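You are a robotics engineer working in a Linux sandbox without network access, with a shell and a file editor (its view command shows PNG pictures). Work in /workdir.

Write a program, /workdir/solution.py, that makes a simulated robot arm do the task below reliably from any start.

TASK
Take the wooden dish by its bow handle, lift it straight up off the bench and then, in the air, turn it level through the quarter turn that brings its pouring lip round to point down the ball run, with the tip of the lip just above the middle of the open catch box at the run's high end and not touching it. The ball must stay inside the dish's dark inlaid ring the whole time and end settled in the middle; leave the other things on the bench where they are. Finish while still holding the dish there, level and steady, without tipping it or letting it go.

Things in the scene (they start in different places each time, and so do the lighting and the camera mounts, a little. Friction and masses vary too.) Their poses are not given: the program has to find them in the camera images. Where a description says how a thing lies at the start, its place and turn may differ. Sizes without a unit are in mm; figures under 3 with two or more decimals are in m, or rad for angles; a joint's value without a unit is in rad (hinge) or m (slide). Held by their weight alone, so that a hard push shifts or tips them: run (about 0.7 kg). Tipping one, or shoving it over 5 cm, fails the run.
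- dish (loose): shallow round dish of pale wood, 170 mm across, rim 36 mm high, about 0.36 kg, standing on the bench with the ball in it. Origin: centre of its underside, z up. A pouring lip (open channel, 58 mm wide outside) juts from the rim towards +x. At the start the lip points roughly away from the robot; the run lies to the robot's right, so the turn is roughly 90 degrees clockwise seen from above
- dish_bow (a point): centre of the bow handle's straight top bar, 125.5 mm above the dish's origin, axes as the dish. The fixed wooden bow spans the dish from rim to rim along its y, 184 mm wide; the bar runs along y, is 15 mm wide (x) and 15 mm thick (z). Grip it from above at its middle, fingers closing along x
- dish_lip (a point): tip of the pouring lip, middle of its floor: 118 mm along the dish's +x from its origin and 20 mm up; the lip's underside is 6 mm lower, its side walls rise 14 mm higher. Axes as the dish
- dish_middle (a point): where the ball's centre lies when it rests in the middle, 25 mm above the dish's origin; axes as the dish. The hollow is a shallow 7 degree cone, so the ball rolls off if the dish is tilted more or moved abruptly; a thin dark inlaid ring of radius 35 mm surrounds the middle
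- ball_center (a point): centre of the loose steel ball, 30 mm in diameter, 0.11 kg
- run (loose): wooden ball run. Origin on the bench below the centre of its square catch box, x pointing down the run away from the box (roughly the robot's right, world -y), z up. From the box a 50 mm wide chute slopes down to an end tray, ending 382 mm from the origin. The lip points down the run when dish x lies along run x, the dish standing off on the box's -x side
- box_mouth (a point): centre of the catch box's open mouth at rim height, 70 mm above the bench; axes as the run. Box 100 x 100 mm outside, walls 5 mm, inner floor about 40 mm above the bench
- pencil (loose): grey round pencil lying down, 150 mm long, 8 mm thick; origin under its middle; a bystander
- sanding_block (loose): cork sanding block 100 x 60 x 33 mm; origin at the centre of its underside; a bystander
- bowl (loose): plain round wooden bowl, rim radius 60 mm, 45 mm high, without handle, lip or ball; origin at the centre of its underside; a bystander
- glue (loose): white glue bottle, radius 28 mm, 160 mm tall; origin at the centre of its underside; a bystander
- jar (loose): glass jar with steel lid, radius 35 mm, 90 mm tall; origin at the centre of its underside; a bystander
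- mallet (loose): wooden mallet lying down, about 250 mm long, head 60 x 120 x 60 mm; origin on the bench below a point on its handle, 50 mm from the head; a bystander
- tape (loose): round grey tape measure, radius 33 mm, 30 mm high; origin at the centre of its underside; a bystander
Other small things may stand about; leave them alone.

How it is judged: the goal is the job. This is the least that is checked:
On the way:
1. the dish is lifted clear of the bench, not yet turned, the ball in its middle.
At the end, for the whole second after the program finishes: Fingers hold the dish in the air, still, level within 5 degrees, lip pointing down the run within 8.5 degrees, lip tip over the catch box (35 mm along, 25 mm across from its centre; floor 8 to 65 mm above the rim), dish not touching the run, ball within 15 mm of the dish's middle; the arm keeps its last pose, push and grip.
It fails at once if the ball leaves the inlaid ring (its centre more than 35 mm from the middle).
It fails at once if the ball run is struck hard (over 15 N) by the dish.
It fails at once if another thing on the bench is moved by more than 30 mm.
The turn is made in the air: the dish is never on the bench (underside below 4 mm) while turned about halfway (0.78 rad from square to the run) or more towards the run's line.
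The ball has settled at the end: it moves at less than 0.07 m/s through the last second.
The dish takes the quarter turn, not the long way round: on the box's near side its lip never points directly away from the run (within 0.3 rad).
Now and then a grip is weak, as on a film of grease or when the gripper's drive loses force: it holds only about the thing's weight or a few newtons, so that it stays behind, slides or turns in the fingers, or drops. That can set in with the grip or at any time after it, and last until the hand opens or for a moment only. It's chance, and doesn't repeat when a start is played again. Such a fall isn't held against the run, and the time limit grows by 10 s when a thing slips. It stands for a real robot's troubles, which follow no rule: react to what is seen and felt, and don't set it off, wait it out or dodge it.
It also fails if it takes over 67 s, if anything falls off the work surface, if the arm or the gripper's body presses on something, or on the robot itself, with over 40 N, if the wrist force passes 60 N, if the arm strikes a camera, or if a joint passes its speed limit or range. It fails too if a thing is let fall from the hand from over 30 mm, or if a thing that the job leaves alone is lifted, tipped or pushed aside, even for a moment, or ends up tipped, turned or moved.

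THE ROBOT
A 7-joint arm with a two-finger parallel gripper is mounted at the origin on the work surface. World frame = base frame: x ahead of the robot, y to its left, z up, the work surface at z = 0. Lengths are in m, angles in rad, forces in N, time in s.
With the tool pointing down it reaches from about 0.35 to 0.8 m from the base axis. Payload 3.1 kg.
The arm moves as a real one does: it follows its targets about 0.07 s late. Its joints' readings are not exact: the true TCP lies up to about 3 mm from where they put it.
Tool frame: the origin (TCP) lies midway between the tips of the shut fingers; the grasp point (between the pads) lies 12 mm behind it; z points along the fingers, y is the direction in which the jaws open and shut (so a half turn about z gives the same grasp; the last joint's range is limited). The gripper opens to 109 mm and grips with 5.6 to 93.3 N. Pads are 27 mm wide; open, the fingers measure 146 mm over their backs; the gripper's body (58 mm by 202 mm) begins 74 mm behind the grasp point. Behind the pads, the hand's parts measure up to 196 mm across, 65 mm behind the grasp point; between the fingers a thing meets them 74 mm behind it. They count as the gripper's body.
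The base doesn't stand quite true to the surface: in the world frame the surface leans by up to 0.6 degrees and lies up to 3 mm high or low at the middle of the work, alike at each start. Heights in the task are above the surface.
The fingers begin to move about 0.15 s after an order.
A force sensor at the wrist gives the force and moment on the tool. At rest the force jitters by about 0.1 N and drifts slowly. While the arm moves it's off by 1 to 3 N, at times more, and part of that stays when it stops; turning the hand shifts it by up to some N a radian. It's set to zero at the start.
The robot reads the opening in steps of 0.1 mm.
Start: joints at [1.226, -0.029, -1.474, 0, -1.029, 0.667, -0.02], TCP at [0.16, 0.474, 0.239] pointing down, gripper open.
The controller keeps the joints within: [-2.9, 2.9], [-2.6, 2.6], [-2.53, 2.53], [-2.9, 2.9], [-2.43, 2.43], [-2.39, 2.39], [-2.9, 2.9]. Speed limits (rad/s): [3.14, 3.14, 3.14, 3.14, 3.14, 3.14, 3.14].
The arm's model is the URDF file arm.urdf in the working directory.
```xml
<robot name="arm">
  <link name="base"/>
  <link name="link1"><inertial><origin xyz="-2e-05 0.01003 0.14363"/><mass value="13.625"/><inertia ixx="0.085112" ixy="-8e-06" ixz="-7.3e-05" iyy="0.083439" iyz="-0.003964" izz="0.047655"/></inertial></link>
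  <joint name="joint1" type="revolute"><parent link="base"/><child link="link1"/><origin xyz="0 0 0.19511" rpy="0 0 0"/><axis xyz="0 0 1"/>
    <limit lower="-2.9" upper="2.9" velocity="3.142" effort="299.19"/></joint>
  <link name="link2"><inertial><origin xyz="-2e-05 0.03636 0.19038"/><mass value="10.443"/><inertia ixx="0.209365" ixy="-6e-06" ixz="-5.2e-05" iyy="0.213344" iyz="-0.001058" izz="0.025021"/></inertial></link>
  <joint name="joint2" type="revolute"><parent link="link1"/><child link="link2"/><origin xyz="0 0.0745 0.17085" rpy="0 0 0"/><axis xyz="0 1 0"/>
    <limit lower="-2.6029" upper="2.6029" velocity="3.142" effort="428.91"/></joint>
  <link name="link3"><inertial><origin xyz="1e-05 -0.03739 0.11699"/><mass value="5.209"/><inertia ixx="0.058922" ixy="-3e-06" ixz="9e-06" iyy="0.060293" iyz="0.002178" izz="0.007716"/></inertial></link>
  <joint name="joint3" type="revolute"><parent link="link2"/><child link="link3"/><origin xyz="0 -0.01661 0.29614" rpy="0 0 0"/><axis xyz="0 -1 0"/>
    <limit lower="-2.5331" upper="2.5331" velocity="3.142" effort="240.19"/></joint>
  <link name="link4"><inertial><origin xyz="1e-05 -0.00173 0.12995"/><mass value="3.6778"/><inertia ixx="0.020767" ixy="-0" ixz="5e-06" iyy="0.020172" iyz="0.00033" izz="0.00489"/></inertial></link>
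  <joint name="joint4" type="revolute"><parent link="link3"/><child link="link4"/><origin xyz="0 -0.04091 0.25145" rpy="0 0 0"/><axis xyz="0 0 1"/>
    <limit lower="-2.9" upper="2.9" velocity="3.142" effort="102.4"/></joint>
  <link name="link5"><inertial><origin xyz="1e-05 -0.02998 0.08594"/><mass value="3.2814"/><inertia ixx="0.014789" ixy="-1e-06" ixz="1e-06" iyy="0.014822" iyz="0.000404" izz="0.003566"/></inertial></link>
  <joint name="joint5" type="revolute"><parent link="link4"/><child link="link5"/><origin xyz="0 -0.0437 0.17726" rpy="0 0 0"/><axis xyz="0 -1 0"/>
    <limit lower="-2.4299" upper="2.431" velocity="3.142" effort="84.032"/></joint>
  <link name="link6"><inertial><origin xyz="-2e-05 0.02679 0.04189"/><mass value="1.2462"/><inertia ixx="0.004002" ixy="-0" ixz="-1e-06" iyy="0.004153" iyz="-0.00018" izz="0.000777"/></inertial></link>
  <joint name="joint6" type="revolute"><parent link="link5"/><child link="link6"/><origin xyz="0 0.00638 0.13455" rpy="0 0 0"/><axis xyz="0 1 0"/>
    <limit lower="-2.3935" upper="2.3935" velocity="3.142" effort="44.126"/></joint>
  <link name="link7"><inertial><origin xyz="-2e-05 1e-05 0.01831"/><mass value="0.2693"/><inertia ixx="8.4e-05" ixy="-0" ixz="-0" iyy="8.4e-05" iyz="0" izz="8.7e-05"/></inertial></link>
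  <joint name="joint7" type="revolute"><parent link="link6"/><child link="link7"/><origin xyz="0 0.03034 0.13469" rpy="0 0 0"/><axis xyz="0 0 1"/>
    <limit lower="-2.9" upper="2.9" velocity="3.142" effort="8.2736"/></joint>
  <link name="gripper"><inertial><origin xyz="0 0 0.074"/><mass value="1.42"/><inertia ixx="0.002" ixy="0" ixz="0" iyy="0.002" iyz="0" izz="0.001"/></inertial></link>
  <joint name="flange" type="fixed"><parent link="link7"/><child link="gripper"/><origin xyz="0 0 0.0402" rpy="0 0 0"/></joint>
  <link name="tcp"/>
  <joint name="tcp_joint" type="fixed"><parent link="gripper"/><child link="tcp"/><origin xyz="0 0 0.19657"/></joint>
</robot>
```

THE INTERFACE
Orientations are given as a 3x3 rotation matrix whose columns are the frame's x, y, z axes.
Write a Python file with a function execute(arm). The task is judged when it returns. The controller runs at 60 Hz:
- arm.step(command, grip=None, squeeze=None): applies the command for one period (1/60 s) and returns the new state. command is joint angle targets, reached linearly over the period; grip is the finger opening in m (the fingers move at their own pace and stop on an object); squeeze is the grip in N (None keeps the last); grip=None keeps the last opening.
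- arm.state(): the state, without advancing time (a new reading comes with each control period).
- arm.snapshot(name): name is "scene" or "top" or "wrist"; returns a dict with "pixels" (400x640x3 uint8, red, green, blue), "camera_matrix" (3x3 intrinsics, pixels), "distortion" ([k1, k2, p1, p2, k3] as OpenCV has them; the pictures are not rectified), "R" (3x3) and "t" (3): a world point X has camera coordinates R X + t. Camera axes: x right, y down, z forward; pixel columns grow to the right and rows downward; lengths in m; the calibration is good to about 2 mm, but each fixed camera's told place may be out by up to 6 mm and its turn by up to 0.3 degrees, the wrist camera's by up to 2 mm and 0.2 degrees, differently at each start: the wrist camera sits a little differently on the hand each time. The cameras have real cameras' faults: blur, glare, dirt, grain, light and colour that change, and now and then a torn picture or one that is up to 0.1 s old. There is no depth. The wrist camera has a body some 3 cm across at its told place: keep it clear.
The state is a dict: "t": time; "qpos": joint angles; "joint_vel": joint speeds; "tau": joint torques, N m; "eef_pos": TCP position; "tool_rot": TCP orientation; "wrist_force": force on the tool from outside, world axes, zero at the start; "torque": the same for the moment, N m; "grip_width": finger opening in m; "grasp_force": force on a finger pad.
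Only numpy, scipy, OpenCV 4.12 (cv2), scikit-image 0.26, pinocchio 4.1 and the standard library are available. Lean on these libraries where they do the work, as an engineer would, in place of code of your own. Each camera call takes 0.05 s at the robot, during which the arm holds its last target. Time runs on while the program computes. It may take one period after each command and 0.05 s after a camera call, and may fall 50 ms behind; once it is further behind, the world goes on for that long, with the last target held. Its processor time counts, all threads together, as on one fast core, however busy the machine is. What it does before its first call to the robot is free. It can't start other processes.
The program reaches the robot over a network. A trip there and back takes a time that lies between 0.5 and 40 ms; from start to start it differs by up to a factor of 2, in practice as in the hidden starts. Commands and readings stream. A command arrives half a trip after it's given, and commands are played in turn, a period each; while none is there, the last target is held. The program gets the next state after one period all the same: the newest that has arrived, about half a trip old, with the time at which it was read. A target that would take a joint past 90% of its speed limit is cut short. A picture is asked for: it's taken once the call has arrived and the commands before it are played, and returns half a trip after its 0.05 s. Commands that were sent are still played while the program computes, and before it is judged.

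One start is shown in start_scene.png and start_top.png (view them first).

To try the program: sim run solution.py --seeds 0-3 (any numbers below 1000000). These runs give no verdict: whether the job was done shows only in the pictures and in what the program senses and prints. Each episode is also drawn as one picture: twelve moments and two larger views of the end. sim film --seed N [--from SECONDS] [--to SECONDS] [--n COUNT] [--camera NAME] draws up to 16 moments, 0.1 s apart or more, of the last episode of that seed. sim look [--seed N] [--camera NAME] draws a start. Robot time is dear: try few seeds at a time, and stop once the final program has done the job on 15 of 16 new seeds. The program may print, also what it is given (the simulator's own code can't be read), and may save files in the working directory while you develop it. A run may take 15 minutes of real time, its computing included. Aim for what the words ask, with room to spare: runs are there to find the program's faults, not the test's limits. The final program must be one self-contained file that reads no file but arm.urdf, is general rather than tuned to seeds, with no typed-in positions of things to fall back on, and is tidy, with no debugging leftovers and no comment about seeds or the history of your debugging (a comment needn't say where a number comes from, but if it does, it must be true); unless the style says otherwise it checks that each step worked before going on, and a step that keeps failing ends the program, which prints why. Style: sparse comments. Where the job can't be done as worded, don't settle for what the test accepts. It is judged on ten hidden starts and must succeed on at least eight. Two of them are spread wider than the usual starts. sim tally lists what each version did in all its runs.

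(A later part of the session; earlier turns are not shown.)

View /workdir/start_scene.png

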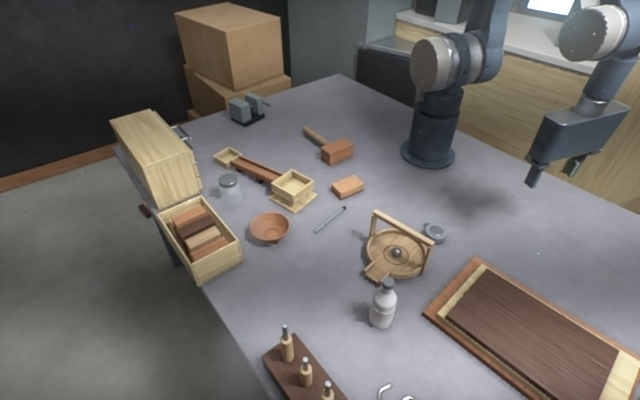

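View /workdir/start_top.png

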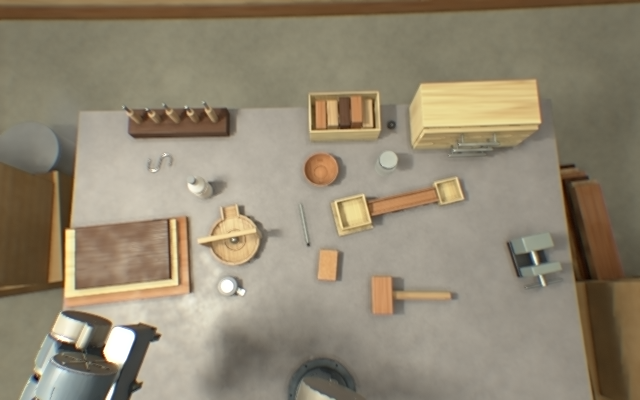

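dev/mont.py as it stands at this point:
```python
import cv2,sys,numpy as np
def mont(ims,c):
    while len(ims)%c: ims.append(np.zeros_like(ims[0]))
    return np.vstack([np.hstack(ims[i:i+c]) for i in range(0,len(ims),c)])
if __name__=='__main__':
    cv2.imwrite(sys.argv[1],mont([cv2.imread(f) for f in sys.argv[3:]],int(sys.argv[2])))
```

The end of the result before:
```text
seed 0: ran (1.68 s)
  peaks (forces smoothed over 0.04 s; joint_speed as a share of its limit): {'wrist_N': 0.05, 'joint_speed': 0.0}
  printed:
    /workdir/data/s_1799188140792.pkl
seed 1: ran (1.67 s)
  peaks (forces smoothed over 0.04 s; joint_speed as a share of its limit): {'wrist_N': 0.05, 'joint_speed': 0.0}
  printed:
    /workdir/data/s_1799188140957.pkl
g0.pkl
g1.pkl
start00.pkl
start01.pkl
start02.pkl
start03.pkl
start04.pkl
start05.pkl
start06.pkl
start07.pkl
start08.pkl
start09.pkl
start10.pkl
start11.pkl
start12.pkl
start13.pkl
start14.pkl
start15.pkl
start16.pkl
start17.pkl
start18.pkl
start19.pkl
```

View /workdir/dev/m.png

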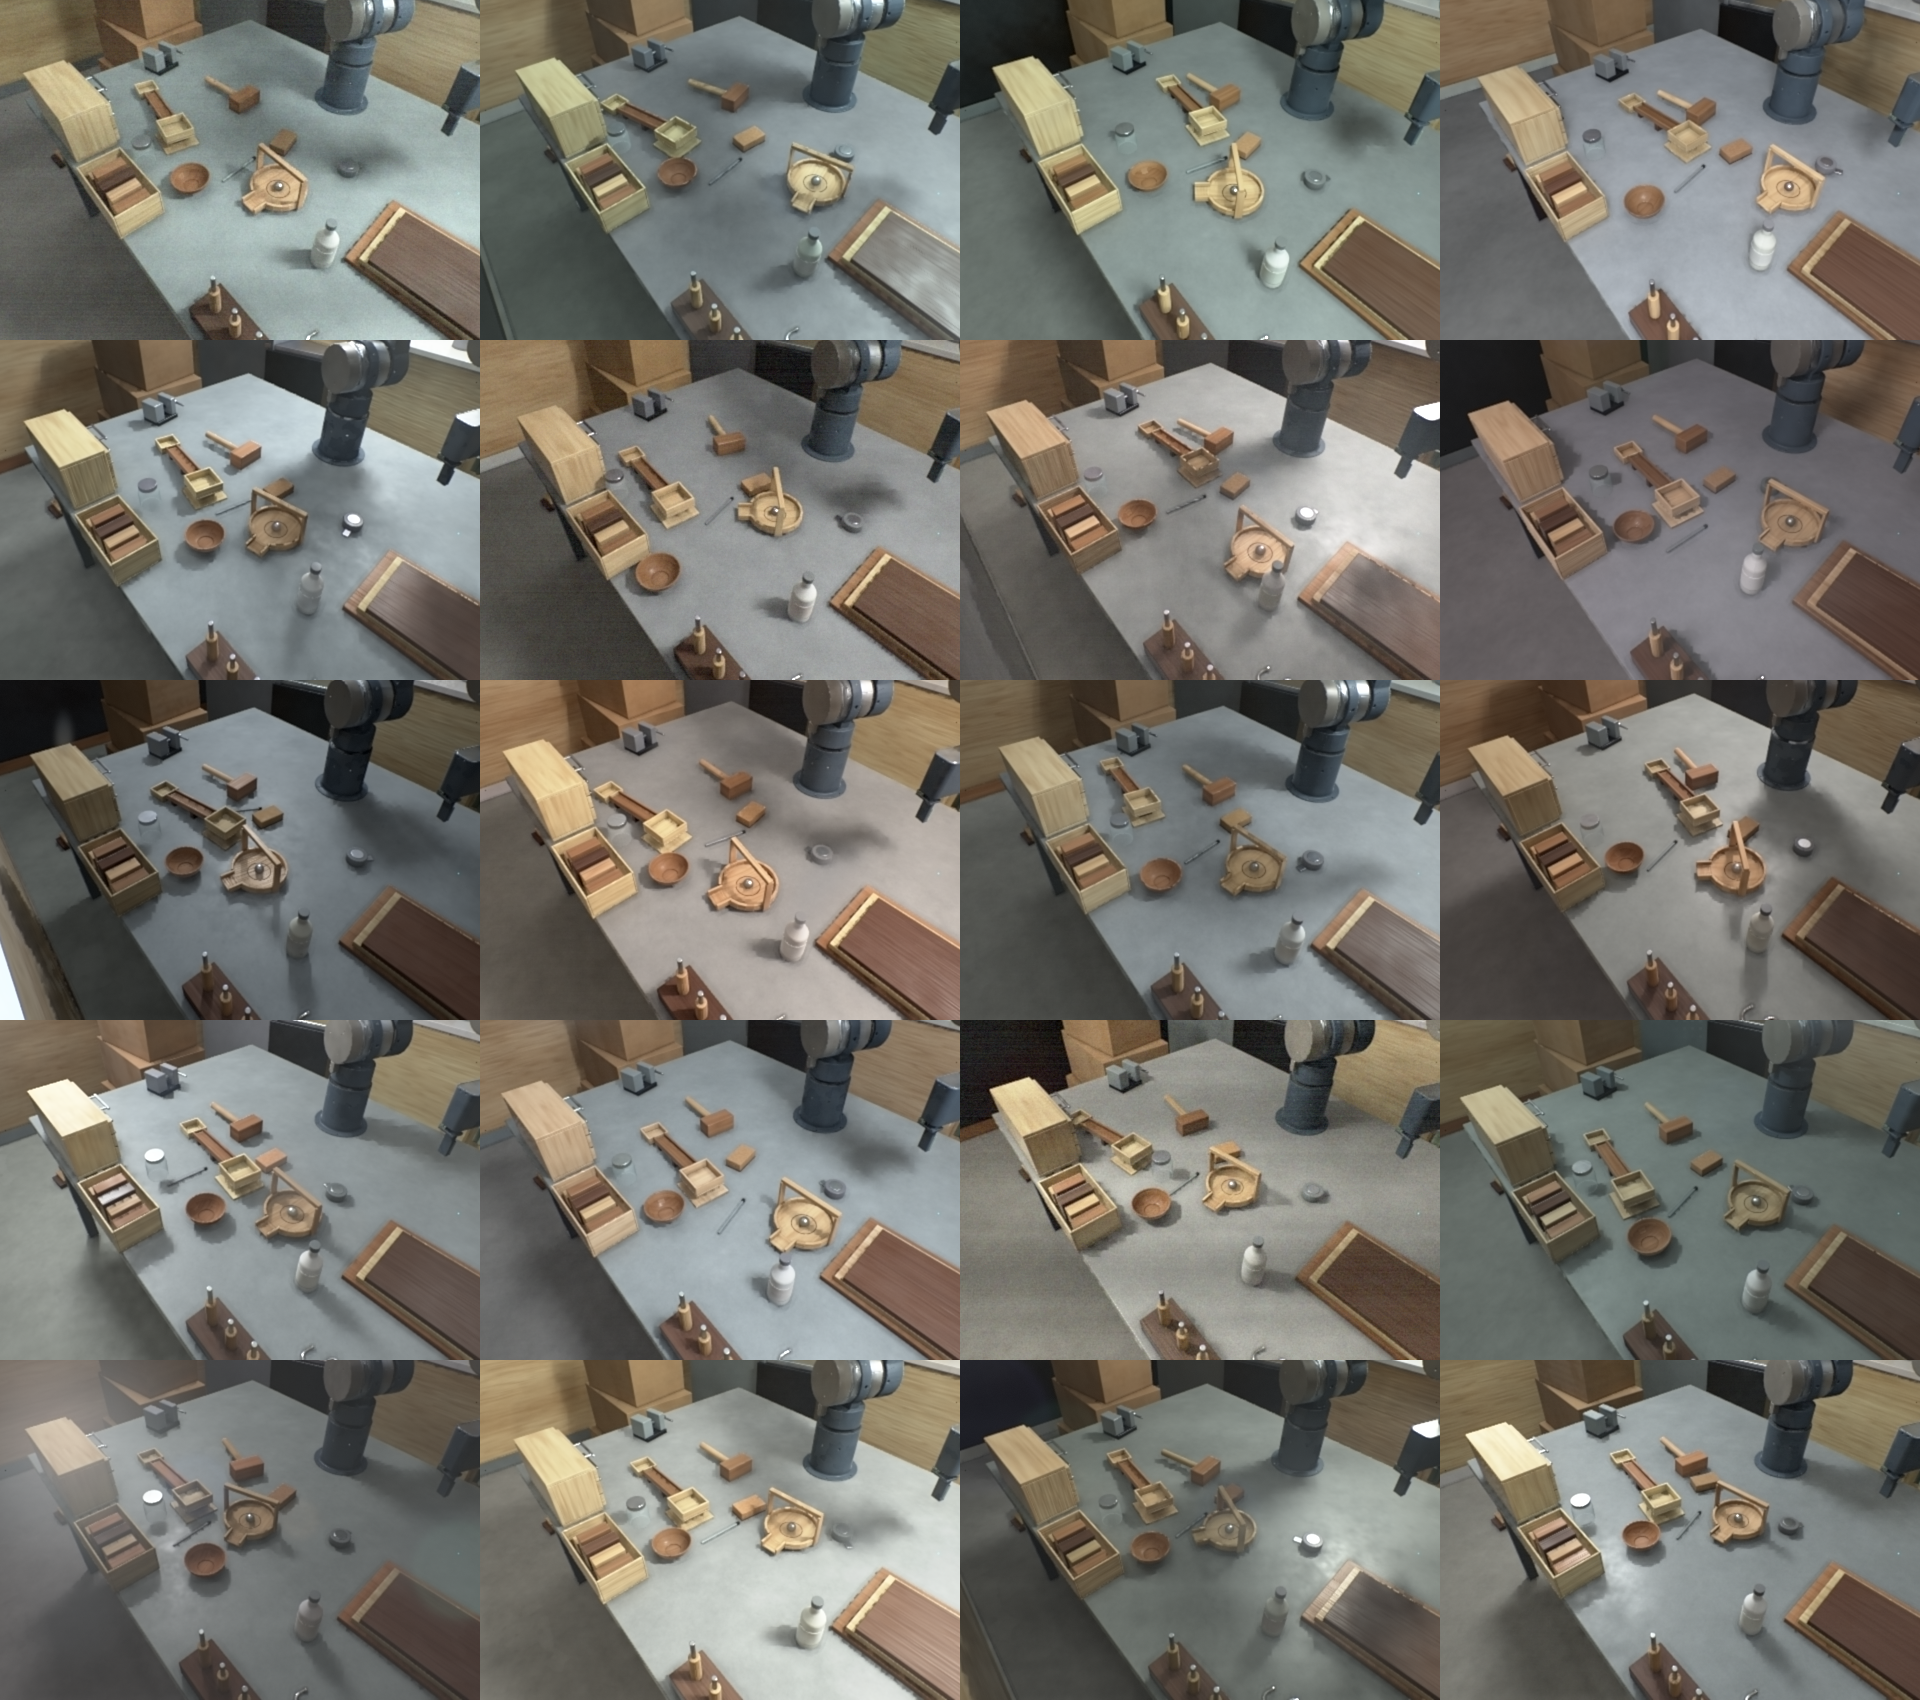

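```bash
cd /workdir; cat > dev/vision.py <<'E'
"""Lift the dish by its bow and hold it level with its lip over the ball run's catch box."""
from collections import deque, namedtuple
from itertools import product

import cv2
import numpy as np
import pinocchio as pin
from scipy import ndimage
from scipy.optimize import least_squares

cv2.setNumThreads(1)

UP = np.array([0.0, 0.0, 1.0])
BOW = np.array([0.0, 0.0, 0.1255])
LIP = np.array([0.118, 0.0, 0.020])
MIDDLE = np.array([0.0, 0.0, 0.025])
MOUTH = np.array([0.0, 0.0, 0.070])
BALL_RADIUS = 0.015
BAR_WIDTH = 0.015
WORKSPACE = (np.array([0.22, -0.60]), np.array([0.92, 0.65]))


class Failure(Exception):
    """A step cannot be completed."""


def wrap(angle):
    return (angle + np.pi) % (2 * np.pi) - np.pi


def upright(position, yaw):
    return pin.SE3(pin.rpy.rpyToMatrix(0.0, 0.0, float(yaw)), np.array(position, float))


def heading(pose):
    return np.arctan2(pose.rotation[1, 0], pose.rotation[0, 0])


def tilt(pose):
    return np.arccos(np.clip(pose.rotation[2, 2], -1, 1))


def place(pose, points):
    return points @ pose.rotation.T + pose.translation


def raised(pose, height):
    return pin.SE3(pose.rotation, pose.translation + height * UP)


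# ---------------------------------------------------------------- edge models (given in mm)

Model = namedtuple("Model", "name points tangents inlaid solid")
Tall = namedtuple("Tall", "name radius height circles flanks")


def line(a, b, spacing=6):
    a, b = np.array(a, float), np.array(b, float)
    length = np.linalg.norm(b - a)
    count = max(1, round(length / spacing))
    share = (np.arange(count)[:, None] + 0.5) / count
    return np.c_[(a + share * (b - a)) / 1000, np.tile((b - a) / length, (count, 1))]


def arc(radius, z, count, gap=0.0):
    angle = gap + (np.arange(count) + 0.5) / count * 2 * (np.pi - gap)
    c, s = np.cos(angle), np.sin(angle)
    return np.c_[radius * c / 1000, radius * s / 1000, np.full(count, z / 1000), -s, c, 0 * c]


def rectangle(x0, x1, half_y, z, spacing=6):
    corners = [(x0, -half_y, z), (x1, -half_y, z), (x1, half_y, z), (x0, half_y, z)]
    return np.vstack([line(corners[i - 1], corners[i], spacing) for i in range(4)])


def build(name, edges, inlays, solid):
    """Inlays are thin dark lines; solid is a box that can hide the model's other edges."""
    rows = np.vstack(edges + inlays)
    inlaid = np.arange(len(rows)) >= sum(map(len, edges))
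    return Model(name, rows[:, :3], rows[:, 3:], inlaid, np.array(solid) / 1000)


DISH = build(
    "dish",
    [arc(85.5, 36, 60, gap=0.42), arc(78.5, 36, 30, gap=0.42), rectangle(-7.5, 7.5, 92, 133),
     line((118, -23, 20), (118, 23, 20), 5)]
    + [line((84, y, 34), (118, y, 34), 5) for y in (-29, -23.5, 23.5, 29)],
    [arc(35, 14.3, 36)], [(-8, -92, 117), (8, 92, 132)])
RUN = build(
    "ball run",
    [rectangle(-50, 50, 50, 70), rectangle(-45, 45, 45, 70, 9), rectangle(302, 382, 40, 28, 10)]
    + [line((75, y, 46), (290, y, 30), 8) for y in (-25, 25)],
    [], [(-50, -50, 36), (50, 50, 69)])
TALL_THINGS = [
    Tall("jar", 0.035, 0.090, circles=[(36, 86)], flanks=[]),
    Tall("glue bottle", 0.028, 0.160, circles=[(12, 157)], flanks=[(28, z) for z in range(10, 101, 8)])]


# ---------------------------------------------------------------- vision

def sample(image, pixels):
    shape = pixels.shape[:-1]
    grid = pixels.reshape(shape[0], -1, 2).astype(np.float32)
    return cv2.remap(image, grid, None, cv2.INTER_LINEAR).reshape(shape + image.shape[2:])


def doubled(direction):
    """Cosine and sine of twice the angle, so that opposite directions are alike."""
    x, y = direction[..., 0], direction[..., 1]
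    return np.stack([x * x - y * y, 2 * x * y], -1) / (x * x + y * y + 1e-18)[..., None]


class View:
    """A rectified picture (the median of a few frames) with its edge maps."""

    def __init__(self, shots, hand_parts=()):
        shot = shots[-1]
        self.K, self.R, self.t = (np.array(shot[k], float) for k in ("camera_matrix", "R", "t"))
        self.eye = -self.R.T @ self.t
        rgb = np.sort([s["pixels"] for s in shots], axis=0)[len(shots) // 2].astype(np.float32)
        maps = cv2.initUndistortRectifyMap(self.K, np.array(shot["distortion"], float), None, self.K,
                                           rgb.shape[1::-1], cv2.CV_32FC1)
        rgb = cv2.remap(rgb, *maps, cv2.INTER_LINEAR, borderMode=cv2.BORDER_REPLICATE)
        free = np.pad(np.ones(np.subtract(rgb.shape[:2], 8), np.uint8), 4)
        for corners in hand_parts:
            cv2.fillConvexPoly(free, cv2.convexHull(self.project(corners).astype(np.int32)), 0)
        self.free = free.astype(np.float32)

        # Brightness and red-blue tint: wood differs from the bench in tint even under glare.
        image = cv2.transform(rgb, np.array([[0.3, 0.4, 0.3], [1.0, 0.0, -1.0]]))
        image = cv2.GaussianBlur(image, (0, 0), 0.8)
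        gx, gy = (cv2.Scharr(image, -1, *order, scale=1 / 32) for order in ((1, 0), (0, 1)))
        xx, yy, xy = (g[..., 0] + g[..., 1] for g in (gx * gx, gy * gy, gx * gy))
        energy = xx + yy
        noise = 4 * np.median(energy[::4, ::4]) + 1.0
        along = np.dstack([yy - xx, -2 * xy])
        self.direction = along / (energy + noise + 0.5 * cv2.GaussianBlur(energy, (0, 0), 4))[..., None]
        self.strength = along / np.sqrt((energy + 1e-6) * noise)[..., None]
        grey = np.ascontiguousarray(image[..., 0])
        self.dark_line = cv2.morphologyEx(grey, cv2.MORPH_BLACKHAT, np.ones((7, 7))) / (3 * noise ** 0.5)

    def project(self, points):
        p = points @ (self.K @ self.R).T + self.K @ self.t
        return p[..., :2] / np.maximum(p[..., 2:], 1e-3)

    def agreement(self, points, tangents):
        """From -1 to 1: how well the picture's edges run along the tangents at the points."""
        pixels = self.project(points)
        expected = doubled(self.project(points + 1e-3 * tangents) - pixels)
        return np.einsum("...i,...i", sample(self.direction, pixels), expected) * sample(self.free, pixels)

    def plane_directions(self, grid):
        """The direction map carried over to a horizontal grid of points."""
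        pixels = self.project(grid).astype(np.float32)
        found = sample(self.direction, pixels)
        half = 0.5 * np.arctan2(found[..., 1], found[..., 0])
        c, s = np.cos(half), np.sin(half)
        dx, dy = np.gradient(pixels, axis=(0, 1))
        tangent = np.dstack([dy[..., 1] * c - dy[..., 0] * s, dx[..., 0] * s - dx[..., 1] * c])
        weight = np.hypot(found[..., 0], found[..., 1]) * sample(self.free, pixels)
        return doubled(tangent) * weight[..., None]

    def visible(self, model, pose):
        ray = place(pose.inverse(), self.eye) - model.points + 1e-12
        hits = (model.solid[:, None] - model.points) / ray
        enter, leave = hits.min(0).max(1), hits.max(0).min(1)
        hidden = (leave > enter) & (leave > 0)
        return ~hidden & (sample(self.free, self.project(place(pose, model.points))) > 0.99)

    def match(self, model, pose, reach):
        """For each visible model point, the best edge within reach (pixels) along its normal."""
        index = np.flatnonzero(self.visible(model, pose))
        points = place(pose, model.points)
        pixels = self.project(points)
        along = self.project(points + 1e-3 * model.tangents @ pose.rotation.T) - pixels
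        along /= np.linalg.norm(along, axis=1, keepdims=True)
        normal = along[:, ::-1] * [1, -1]
        shifts = np.linspace(-reach, reach, 41)
        probes = pixels[:, None] + shifts[:, None] * normal[:, None]
        response = np.einsum("psi,pi->ps", sample(self.strength, probes), doubled(along))
        response = np.where(model.inlaid[:, None], sample(self.dark_line, probes), response)
        response = ndimage.gaussian_filter1d(response * sample(self.free, probes), 8 / reach)
        peak = response == ndimage.maximum_filter1d(response, 3, mode="constant", cval=np.inf)
        merit = peak * np.sqrt(np.maximum(response, 0))
        best = (merit * np.exp(-(shifts / reach) ** 2)).argmax(1)[index]
        return index, probes[index, best], normal[index], np.minimum(merit[index, best] ** 2 / 1.5, 1)


def lattice(low, high, cell):
    return np.stack(np.meshgrid(np.arange(low[0], high[0], cell), np.arange(low[1], high[1], cell), 0.0,
                                indexing="ij"), -1)[:, :, 0]


def search(model, views, low, high, yaws, cell, count=1):
    """Template search over upright poses on the bench; the best few, as (score, pose)."""
    pad = int(np.linalg.norm(model.points[:, :2], axis=1).max() / cell) + 2
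    grid = lattice(low - pad * cell, high + pad * cell, cell)
    rows, columns = np.subtract(grid.shape[:2], 2 * pad)
    heights, level = np.unique(np.round(model.points[:, 2] / 0.007) * 0.007, return_inverse=True)
    bins = 12
    angles = 2 * np.pi * np.arange(bins) / bins
    axes = np.c_[np.cos(angles), np.sin(angles)].astype(np.float32)
    maps = []
    for z in heights:
        field = cv2.GaussianBlur(sum(v.plane_directions(grid + z * UP) for v in views), (0, 0), 0.7)
        maps.append(np.tensordot(axes, field, (1, 2)))
    scores = np.zeros((len(yaws), rows, columns), np.float32)
    slope = np.arctan2(model.tangents[:, 1], model.tangents[:, 0])
    for score, yaw in zip(scores, yaws):
        offsets = np.round(place(upright((0, 0, 0), yaw), model.points) / cell).astype(int) + pad
        for (i, j, _), k, b in zip(offsets, level, np.round((slope + yaw) / np.pi * bins).astype(int) % bins):
            score += maps[k][b, i:i + rows, j:j + columns]
    best = scores.max(0) / (len(model.points) * len(views))
    peaks = np.argwhere(best == ndimage.maximum_filter(best, int(0.1 / cell)))
    peaks = peaks[np.argsort(-best[tuple(peaks.T)])[:count]]
    return [(best[i, j], upright(grid[i + pad, j + pad], yaws[scores[:, i, j].argmax()])) for i, j in peaks]


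def refine(model, views, pose, may_tilt=False, reaches=(6, 4, 3, 2, 2)):
    """Fit the model's edges to the pictures; the pose and the share of edges that were found."""
    axes = np.eye(6)[[0, 1, 2, 3, 4, 5] if may_tilt else [0, 1, 2, 5]]

    def gaps(pose, matches):
        return np.concatenate([((v.project(place(pose, model.points[index])) - found) * normal).sum(1)
                               for v, (index, found, normal, _) in zip(views, matches)])

    for reach in reaches:
        matches = [v.match(model, pose, reach) for v in views]
        weight = np.concatenate([m[3] for m in matches])
        if weight.sum() < 20:
            return pose, 0.0
        step = least_squares(lambda x: np.r_[weight * gaps(pose * pin.exp6(x @ axes), matches), 10 * x],
                             np.zeros(len(axes)), loss="soft_l1", f_scale=reach / 6, x_scale=0.01,
                             max_nfev=8).x
        pose = pose * pin.exp6(step @ axes)
    return pose, np.mean((weight > 0.4) & (np.abs(gaps(pose, matches)) < 1.0))


def find_tall(thing, views):
    """Where a round upright thing most likely stands, and the score of that place."""
    grid = lattice(*WORKSPACE, 0.004)
    score = np.zeros(grid.shape[:2])
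    for view in views:
        side = np.cross(grid - view.eye, UP)
        side /= np.linalg.norm(side, axis=-1, keepdims=True) + 1e-9
        outline = [(row[:3], row[3:]) for radius, z in thing.circles for row in arc(radius, z, 16)]
        outline += [((sign * radius * side + z * UP) / 1000, UP) for radius, z in thing.flanks for sign in (-1, 1)]
        seen = np.mean([view.agreement(grid + offset, tangent) for offset, tangent in outline], axis=0)
        score += ndimage.maximum_filter(seen, 3) / len(views)
    best = np.unravel_index(score.argmax(), score.shape)
    return grid[best], score[best], score
E
cat > dev/tc.py <<'E'
import sys,pickle,glob,time;sys.path.append('dev')
from vision import *
from mont import mont
np.set_printoptions(precision=3,suppress=True,linewidth=200)
ims=[]
for f in sorted(glob.glob('data/start*')):
    d=pickle.load(open(f,'rb'));t0=time.process_time()
    V=[View(d[n]) for n in('top','scene')];t1=time.process_time()
    a=search(DISH,V,*WORKSPACE,np.radians(np.arange(-90,91,5)),.004,3)
    b=search(RUN,V,*WORKSPACE,np.radians(np.arange(-150,-29,2)),.004,3);t2=time.process_time()
    T=[find_tall(t,V) for t in TALL_THINGS];t3=time.process_time()
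    sec=[np.unique(s[s==ndimage.maximum_filter(s,21)])[::-1][:2] for _,_,s in T]
    print(f[-6:-4],*[(np.array([x[0] for x in c[:2]]),np.r_[c[0][1].translation[:2],heading(c[0][1])]) .__repr__().replace('array','').replace(', dtype=float32','') for c in(a,b)],*sec,np.diff([t0,t1,t2,t3]))
    im=cv2.resize(cv2.undistort(d['top'][0]['pixels'][...,::-1].copy(),V[0].K,d['top'][0]['distortion']),None,fx=1.3,fy=1.3)
    for P in [place(a[0][1],DISH.points),place(b[0][1],RUN.points)]+[t[0]+arc(*k.circles[0],20)[:,:3] for t,k in zip(T,TALL_THINGS)]:
        for u in V[0].project(P): im[int(u[1]*1.3+.6),int(u[0]*1.3+.6)]=(255,0,0)
    ims.append(im[140:400,200:680])
cv2.imwrite('dev/m.png',mont(ims,4))
E
OMP_NUM_THREADS=1 OPENBLAS_NUM_THREADS=1 python3 dev/tc.py
```

View /workdir/dev/m.png

```text
00 (([0.408, 0.231]), ([ 0.548,  0.176, -0.087])) (([0.523, 0.213]), ([ 0.648, -0.228, -1.78 ])) [0.425 0.315] [0.405 0.276] [0.075 0.563 0.671]
01 (([0.359, 0.245]), ([0.42 , 0.272, 0.349])) (([0.447, 0.221]), ([ 0.636, -0.152, -1.361])) [0.393 0.356] [0.414 0.275] [0.07  0.564 0.697]
02 (([0.363, 0.234]), ([ 0.556,  0.18 , -0.611])) (([0.505, 0.224]), ([ 0.432, -0.108, -1.745])) [0.414 0.336] [0.473 0.29 ] [0.056 0.583 0.681]
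03 (([0.441, 0.191]), ([0.372, 0.28 , 0.   ])) (([0.512, 0.219]), ([ 0.476, -0.08 , -1.536])) [0.461 0.365] [0.519 0.338] [0.058 0.59  0.712]
04 (([0.417, 0.194]), ([0.52 , 0.152, 0.175])) (([0.526, 0.205]), ([ 0.588, -0.136, -1.78 ])) [0.485 0.41 ] [0.454 0.317] [0.049 0.549 0.725]
05 (([0.387, 0.228]), ([ 0.46 ,  0.136, -0.698])) (([0.5  , 0.186]), ([ 0.7  , -0.092, -1.676])) [0.42  0.321] [0.377 0.276] [0.063 0.559 0.605]
06 (([0.393, 0.199]), ([0.556, 0.288, 0.   ])) (([0.464, 0.223]), ([ 0.456, -0.108, -1.641])) [0.457 0.36 ] [0.569 0.349] [0.06  0.578 0.628]
07 (([0.446, 0.19 ]), ([0.384, 0.292, 0.087])) (([0.52 , 0.225]), ([ 0.584,  0.012, -1.676])) [0.487 0.349] [0.467 0.359] [0.053 0.565 0.696]
08 (([0.419, 0.221]), ([ 0.588,  0.144, -0.175])) (([0.532, 0.208]), ([ 0.556, -0.068, -1.466])) [0.44  0.368] [0.539 0.299] [0.055 0.576 0.7  ]
09 (([0.346, 0.198]), ([ 0.592,  0.212, -0.175])) (([0.45 , 0.199]), ([ 0.66 , -0.116, -1.431])) [0.388 0.325] [0.307 0.24 ] [0.06  0.543 0.613]
10 (([0.407, 0.227]), ([0.52 , 0.188, 0.087])) (([0.494, 0.196]), ([ 0.64 , -0.256, -1.745])) [0.403 0.38 ] [0.452 0.26 ] [0.064 0.591 0.682]
11 (([0.352, 0.199]), ([ 0.52 ,  0.228, -0.611])) (([0.481, 0.193]), ([ 0.448, -0.016, -1.78 ])) [0.334 0.334] [0.41  0.292] [0.05  0.525 0.606]
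12 (([0.427, 0.201]), ([ 0.536,  0.232, -0.087])) (([0.527, 0.228]), ([ 0.556,  0.016, -1.71 ])) [0.469 0.39 ] [0.56  0.376] [0.054 0.564 0.618]
13 (([0.369, 0.175]), ([0.496, 0.32 , 0.087])) (([0.451, 0.206]), ([ 0.608,  0.008, -1.676])) [0.402 0.356] [0.4   0.332] [0.061 0.535 0.613]
14 (([0.423, 0.207]), ([0.496, 0.12 , 0.175])) (([0.456, 0.165]), ([ 0.664, -0.208, -1.396])) [0.472 0.368] [0.41  0.311] [0.051 0.541 0.612]
15 (([0.419, 0.233]), ([0.432, 0.236, 0.087])) (([0.537, 0.194]), ([ 0.696, -0.028, -1.78 ])) [0.495 0.369] [0.518 0.305] [0.059 0.518 0.61 ]
16 (([0.328, 0.184]), ([0.532, 0.056, 0.349])) (([0.368, 0.189]), ([ 0.636, -0.124, -1.676])) [0.399 0.358] [0.512 0.332] [0.058 0.551 0.635]
17 (([0.391, 0.218]), ([0.404, 0.156, 0.175])) (([0.479, 0.197]), ([ 0.612, -0.12 , -1.641])) [0.486 0.383] [0.462 0.288] [0.048 0.537 0.618]
18 (([0.342, 0.211]), ([ 0.512,  0.112, -0.349])) (([0.458, 0.174]), ([ 0.624, -0.144, -1.78 ])) [0.438 0.373] [0.499 0.301] [0.056 0.544 0.635]
19 (([0.432, 0.163]), ([0.408, 0.132, 0.175])) (([0.509, 0.223]), ([ 0.56, -0.08, -1.78])) [0.498 0.351] [0.528 0.356] [0.052 0.535 0.675]
```

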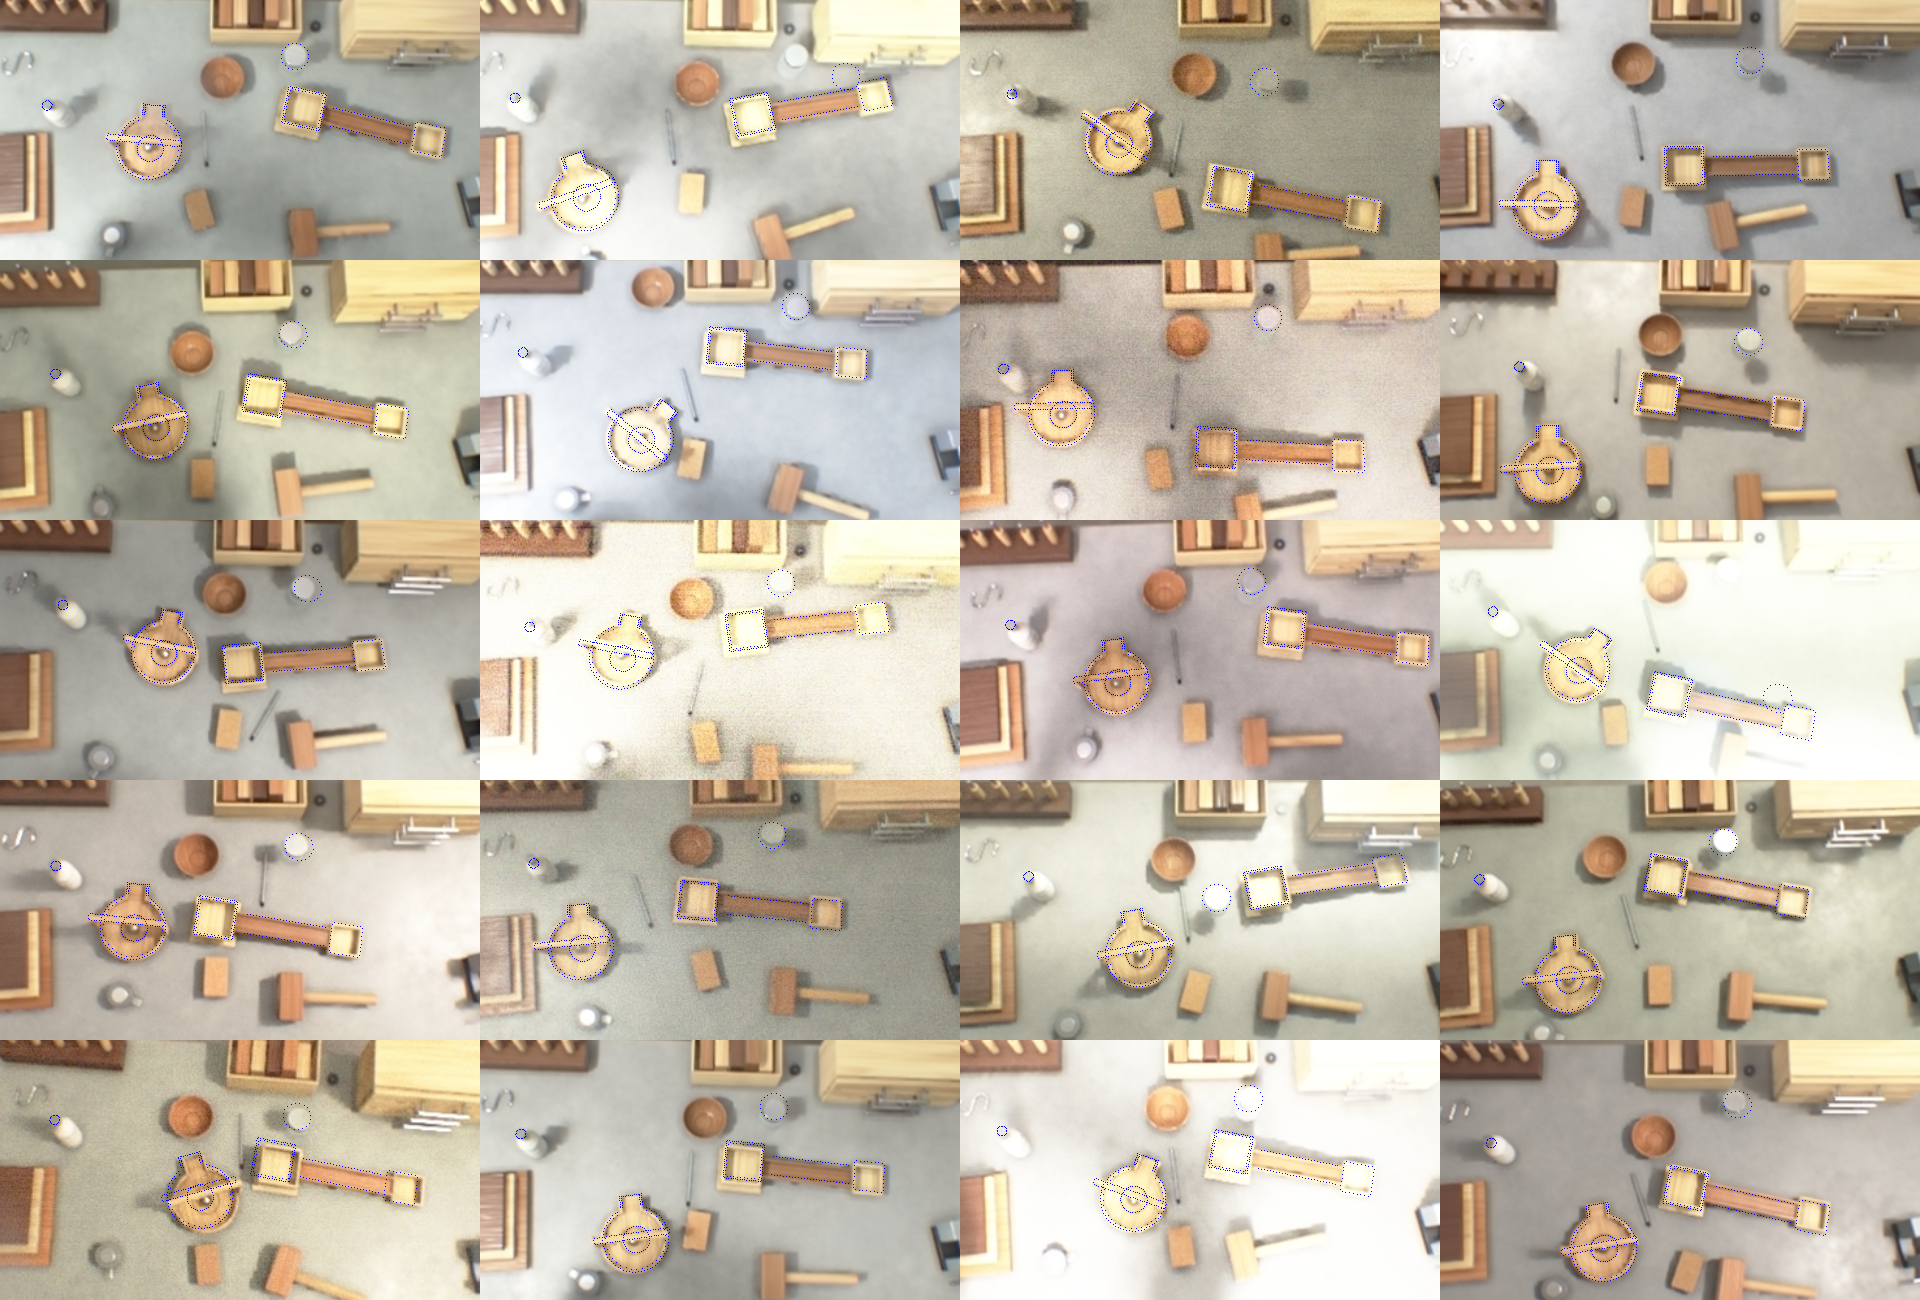

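```bash
cd /workdir; cat > dev/tj.py <<'E'
import sys,pickle,glob,time;sys.path.append('dev')
from vision import *
np.set_printoptions(precision=2,suppress=True,linewidth=200)
VS=[[View(d[n]) for n in('top','scene')] for d in [pickle.load(open(f,'rb')) for f in sorted(glob.glob('data/start*'))]]
grid=lattice(*WORKSPACE,.004)
for r,z in[(36,86),(34,88),(35,90)]:
  res={}
  for V in VS:
    A=[np.array([v.agreement(grid+x[:3],x[3:]) for x in arc(r,z,16)]) for v in V]
    for k,fn in dict(mean=lambda a:a.mean(0),std=lambda a:a.mean(0)-.5*a.std(0),clip=lambda a:np.minimum(a,.35).mean(0),clip2=lambda a:np.minimum(a,.2).mean(0)).items():
        s=sum(ndimage.maximum_filter(fn(a),3) for a in A)/2
        p=np.unique(s[s==ndimage.maximum_filter(s,21)])[::-1][:2]
        res.setdefault(k,[]).append((p[1]/p[0],grid[np.unravel_index(s.argmax(),s.shape)][1]))
  for k in res: print(r,z,k,np.array(res[k])[:,0],np.array(res[k])[[1,11],1])
E
cat > dev/tf.py <<'E'
import sys,pickle,glob,time;sys.path.append('dev')
from vision import *
from mont import mont
np.set_printoptions(precision=4,suppress=True,linewidth=200)
def hand(s):
    T=pin.SE3(s['tool_rot'],s['eef_pos']);w=s['grip_width']/2
    B=[((-.029,.1),(-.2,.2),(-.086,-.08))]+[((-.016,.016),(k*(w-.001),k*(w+.02)),(-.08,.002)) for k in(-1,1)]
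    return [place(T,np.array(list(product(*b)))) for b in B]
o,l=pickle.load(open('data/g1.pkl','rb'));ims=[]
for i,x in enumerate(o):
    t0=time.process_time()
    v=View([x['wrist']],hand(x['s']));M,p,a=(RUN,[.648,-.228],-1.78) if i in(1,2,3) else (DISH,[.548,.176],-.087)
    p=np.array(p);sc,P=search(M,[v],p-.03,p+.03,a+np.radians(np.arange(-14,15,1)),.002)[0]
    t1=time.process_time();P2,q=refine(M,[v],P);t2=time.process_time();P3,q3=refine(M,[v],P,True)
    print(i,sc,P.translation,P2.translation,round(heading(P2),4),round(q,2),'|',P3.translation,np.degrees(pin.rpy.matrixToRpy(P3.rotation)),round(q3,2),np.diff([t0,t1,t2]))
    im=cv2.resize((cv2.undistort(x['wrist']['pixels'][...,::-1].copy(),v.K,x['wrist']['distortion'])*(.6+.4*v.free[...,None])).astype('u1'),None,fx=1.5,fy=1.5)
    for u in v.project(place(P2,M.points))[v.visible(M,P2)]: cv2.circle(im,(int(u[0]*1.5+.75),int(u[1]*1.5+.75)),1,(255,0,0),-1)
    ims.append(im[:480])
cv2.imwrite('dev/m.png',mont(ims,2))
E
export OMP_NUM_THREADS=1 OPENBLAS_NUM_THREADS=1; python3 dev/tj.py; python3 dev/tf.py
```

View /workdir/dev/m.png

```text
36 86 mean [0.74 0.9  0.81 0.79 0.85 0.76 0.79 0.72 0.84 0.84 0.94 1.   0.83 0.88 0.78 0.75 0.9  0.79 0.85 0.7 ] [-0.39 -0.29]
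36 86 std [0.66 0.8  0.98 0.79 0.81 0.69 0.85 0.7  0.81 0.94 0.88 0.94 0.72 0.83 0.64 0.63 0.92 0.76 0.77 0.54] [-0.39 -0.29]
36 86 clip [0.79 0.91 0.86 0.78 0.98 0.78 0.83 0.7  0.82 0.83 0.95 0.9  0.85 0.9  0.83 0.86 0.85 0.85 0.91 0.79] [-0.39  0.  ]
36 86 clip2 [0.74 0.87 0.88 0.84 0.96 0.8  0.78 0.72 0.81 0.78 0.91 0.89 0.83 0.82 0.88 0.86 0.86 0.88 0.88 0.89] [-0.39  0.01]
34 88 mean [0.66 0.95 0.84 0.72 0.7  0.75 0.74 0.64 0.6  0.69 0.78 0.97 0.6  0.83 0.62 0.56 0.69 0.68 0.78 0.57] [-0.26 -0.16]
34 88 std [0.5  0.99 0.94 0.78 0.61 0.66 0.61 0.59 0.43 0.54 0.74 0.95 0.43 0.69 0.43 0.4  0.6  0.55 0.57 0.41] [-0.26  0.  ]
34 88 clip [0.71 0.96 0.81 0.79 0.87 0.77 0.73 0.63 0.66 0.72 0.84 1.   0.73 0.76 0.69 0.74 0.75 0.78 0.75 0.7 ] [-0.39  0.44]
34 88 clip2 [0.68 0.93 0.76 0.86 0.9  0.82 0.73 0.7  0.71 0.78 0.83 0.92 0.76 0.74 0.75 0.76 0.81 0.82 0.77 0.72] [-0.39  0.44]
35 90 mean [0.67 0.96 0.83 0.79 0.75 0.83 0.76 0.71 0.71 0.78 0.85 0.94 0.71 0.87 0.71 0.63 0.84 0.75 0.84 0.61] [-0.26 -0.28]
35 90 std [0.51 0.99 0.96 0.79 0.71 0.74 0.75 0.67 0.65 0.72 0.91 0.83 0.55 0.79 0.53 0.52 0.81 0.69 0.69 0.49] [-0.39 -0.28]
35 90 clip [0.72 0.97 0.84 0.77 0.94 0.78 0.72 0.68 0.69 0.8  0.92 0.93 0.8  0.8  0.72 0.81 0.93 0.83 0.86 0.7 ] [-0.39  0.01]
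35 90 clip2 [0.65 0.89 0.87 0.85 0.93 0.75 0.74 0.71 0.74 0.76 0.86 0.99 0.8  0.79 0.78 0.82 0.95 0.89 0.88 0.77] [-0.39  0.01]
0 0.4410132 [0.55  0.172 0.   ] [0.5493 0.1719 0.0015] -0.0408 0.94 | [0.5493 0.1719 0.0013] [-0.2062  0.0729 -2.3859] 0.92 [0.0461 0.018 ]
1 0.42731795 [ 0.644 -0.228  0.   ] [ 0.6454 -0.2277 -0.0013] -1.7878 0.86 | [ 0.6425 -0.227  -0.0012] [  -2.6726    0.1417 -102.1153] 0.93 [0.124 0.014]
2 0.31315124 [ 0.648 -0.228  0.   ] [ 0.6461 -0.228  -0.0007] -1.7908 0.7 | [ 0.6454 -0.2294 -0.0001] [  -0.3717   -1.3855 -102.2782] 0.69 [0.1164 0.0155]
3 0.25842705 [ 0.648 -0.23   0.   ] [ 0.6471 -0.2291  0.0005] -1.786 0.9 | [ 0.6457 -0.2304  0.0002] [  -1.0536   -1.4072 -102.3384] 0.86 [0.119  0.0173]
4 0.39390177 [0.548 0.174 0.   ] [0.5483 0.1749 0.0009] -0.0422 0.8 | [0.548  0.1752 0.0016] [ 0.4966  0.3694 -2.4665] 0.87 [0.0403 0.0159]
5 0.36204046 [0.55  0.172 0.   ] [0.5495 0.1728 0.0018] -0.0436 0.8 | [0.5494 0.1726 0.0017] [-0.301   0.1181 -2.4764] 0.82 [0.0387 0.0145]
6 0.2572689 [0.55  0.174 0.   ] [0.5498 0.1733 0.0021] -0.0475 0.8 | [0.5497 0.1731 0.002 ] [-0.3491  0.0489 -2.7651] 0.82 [0.0362 0.0148]
7 0.21298583 [0.55  0.174 0.   ] [0.55   0.1738 0.0019] -0.0462 0.82 | [0.5499 0.1735 0.0019] [-0.3217  0.1007 -2.5848] 0.82 [0.0358 0.0145]
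```

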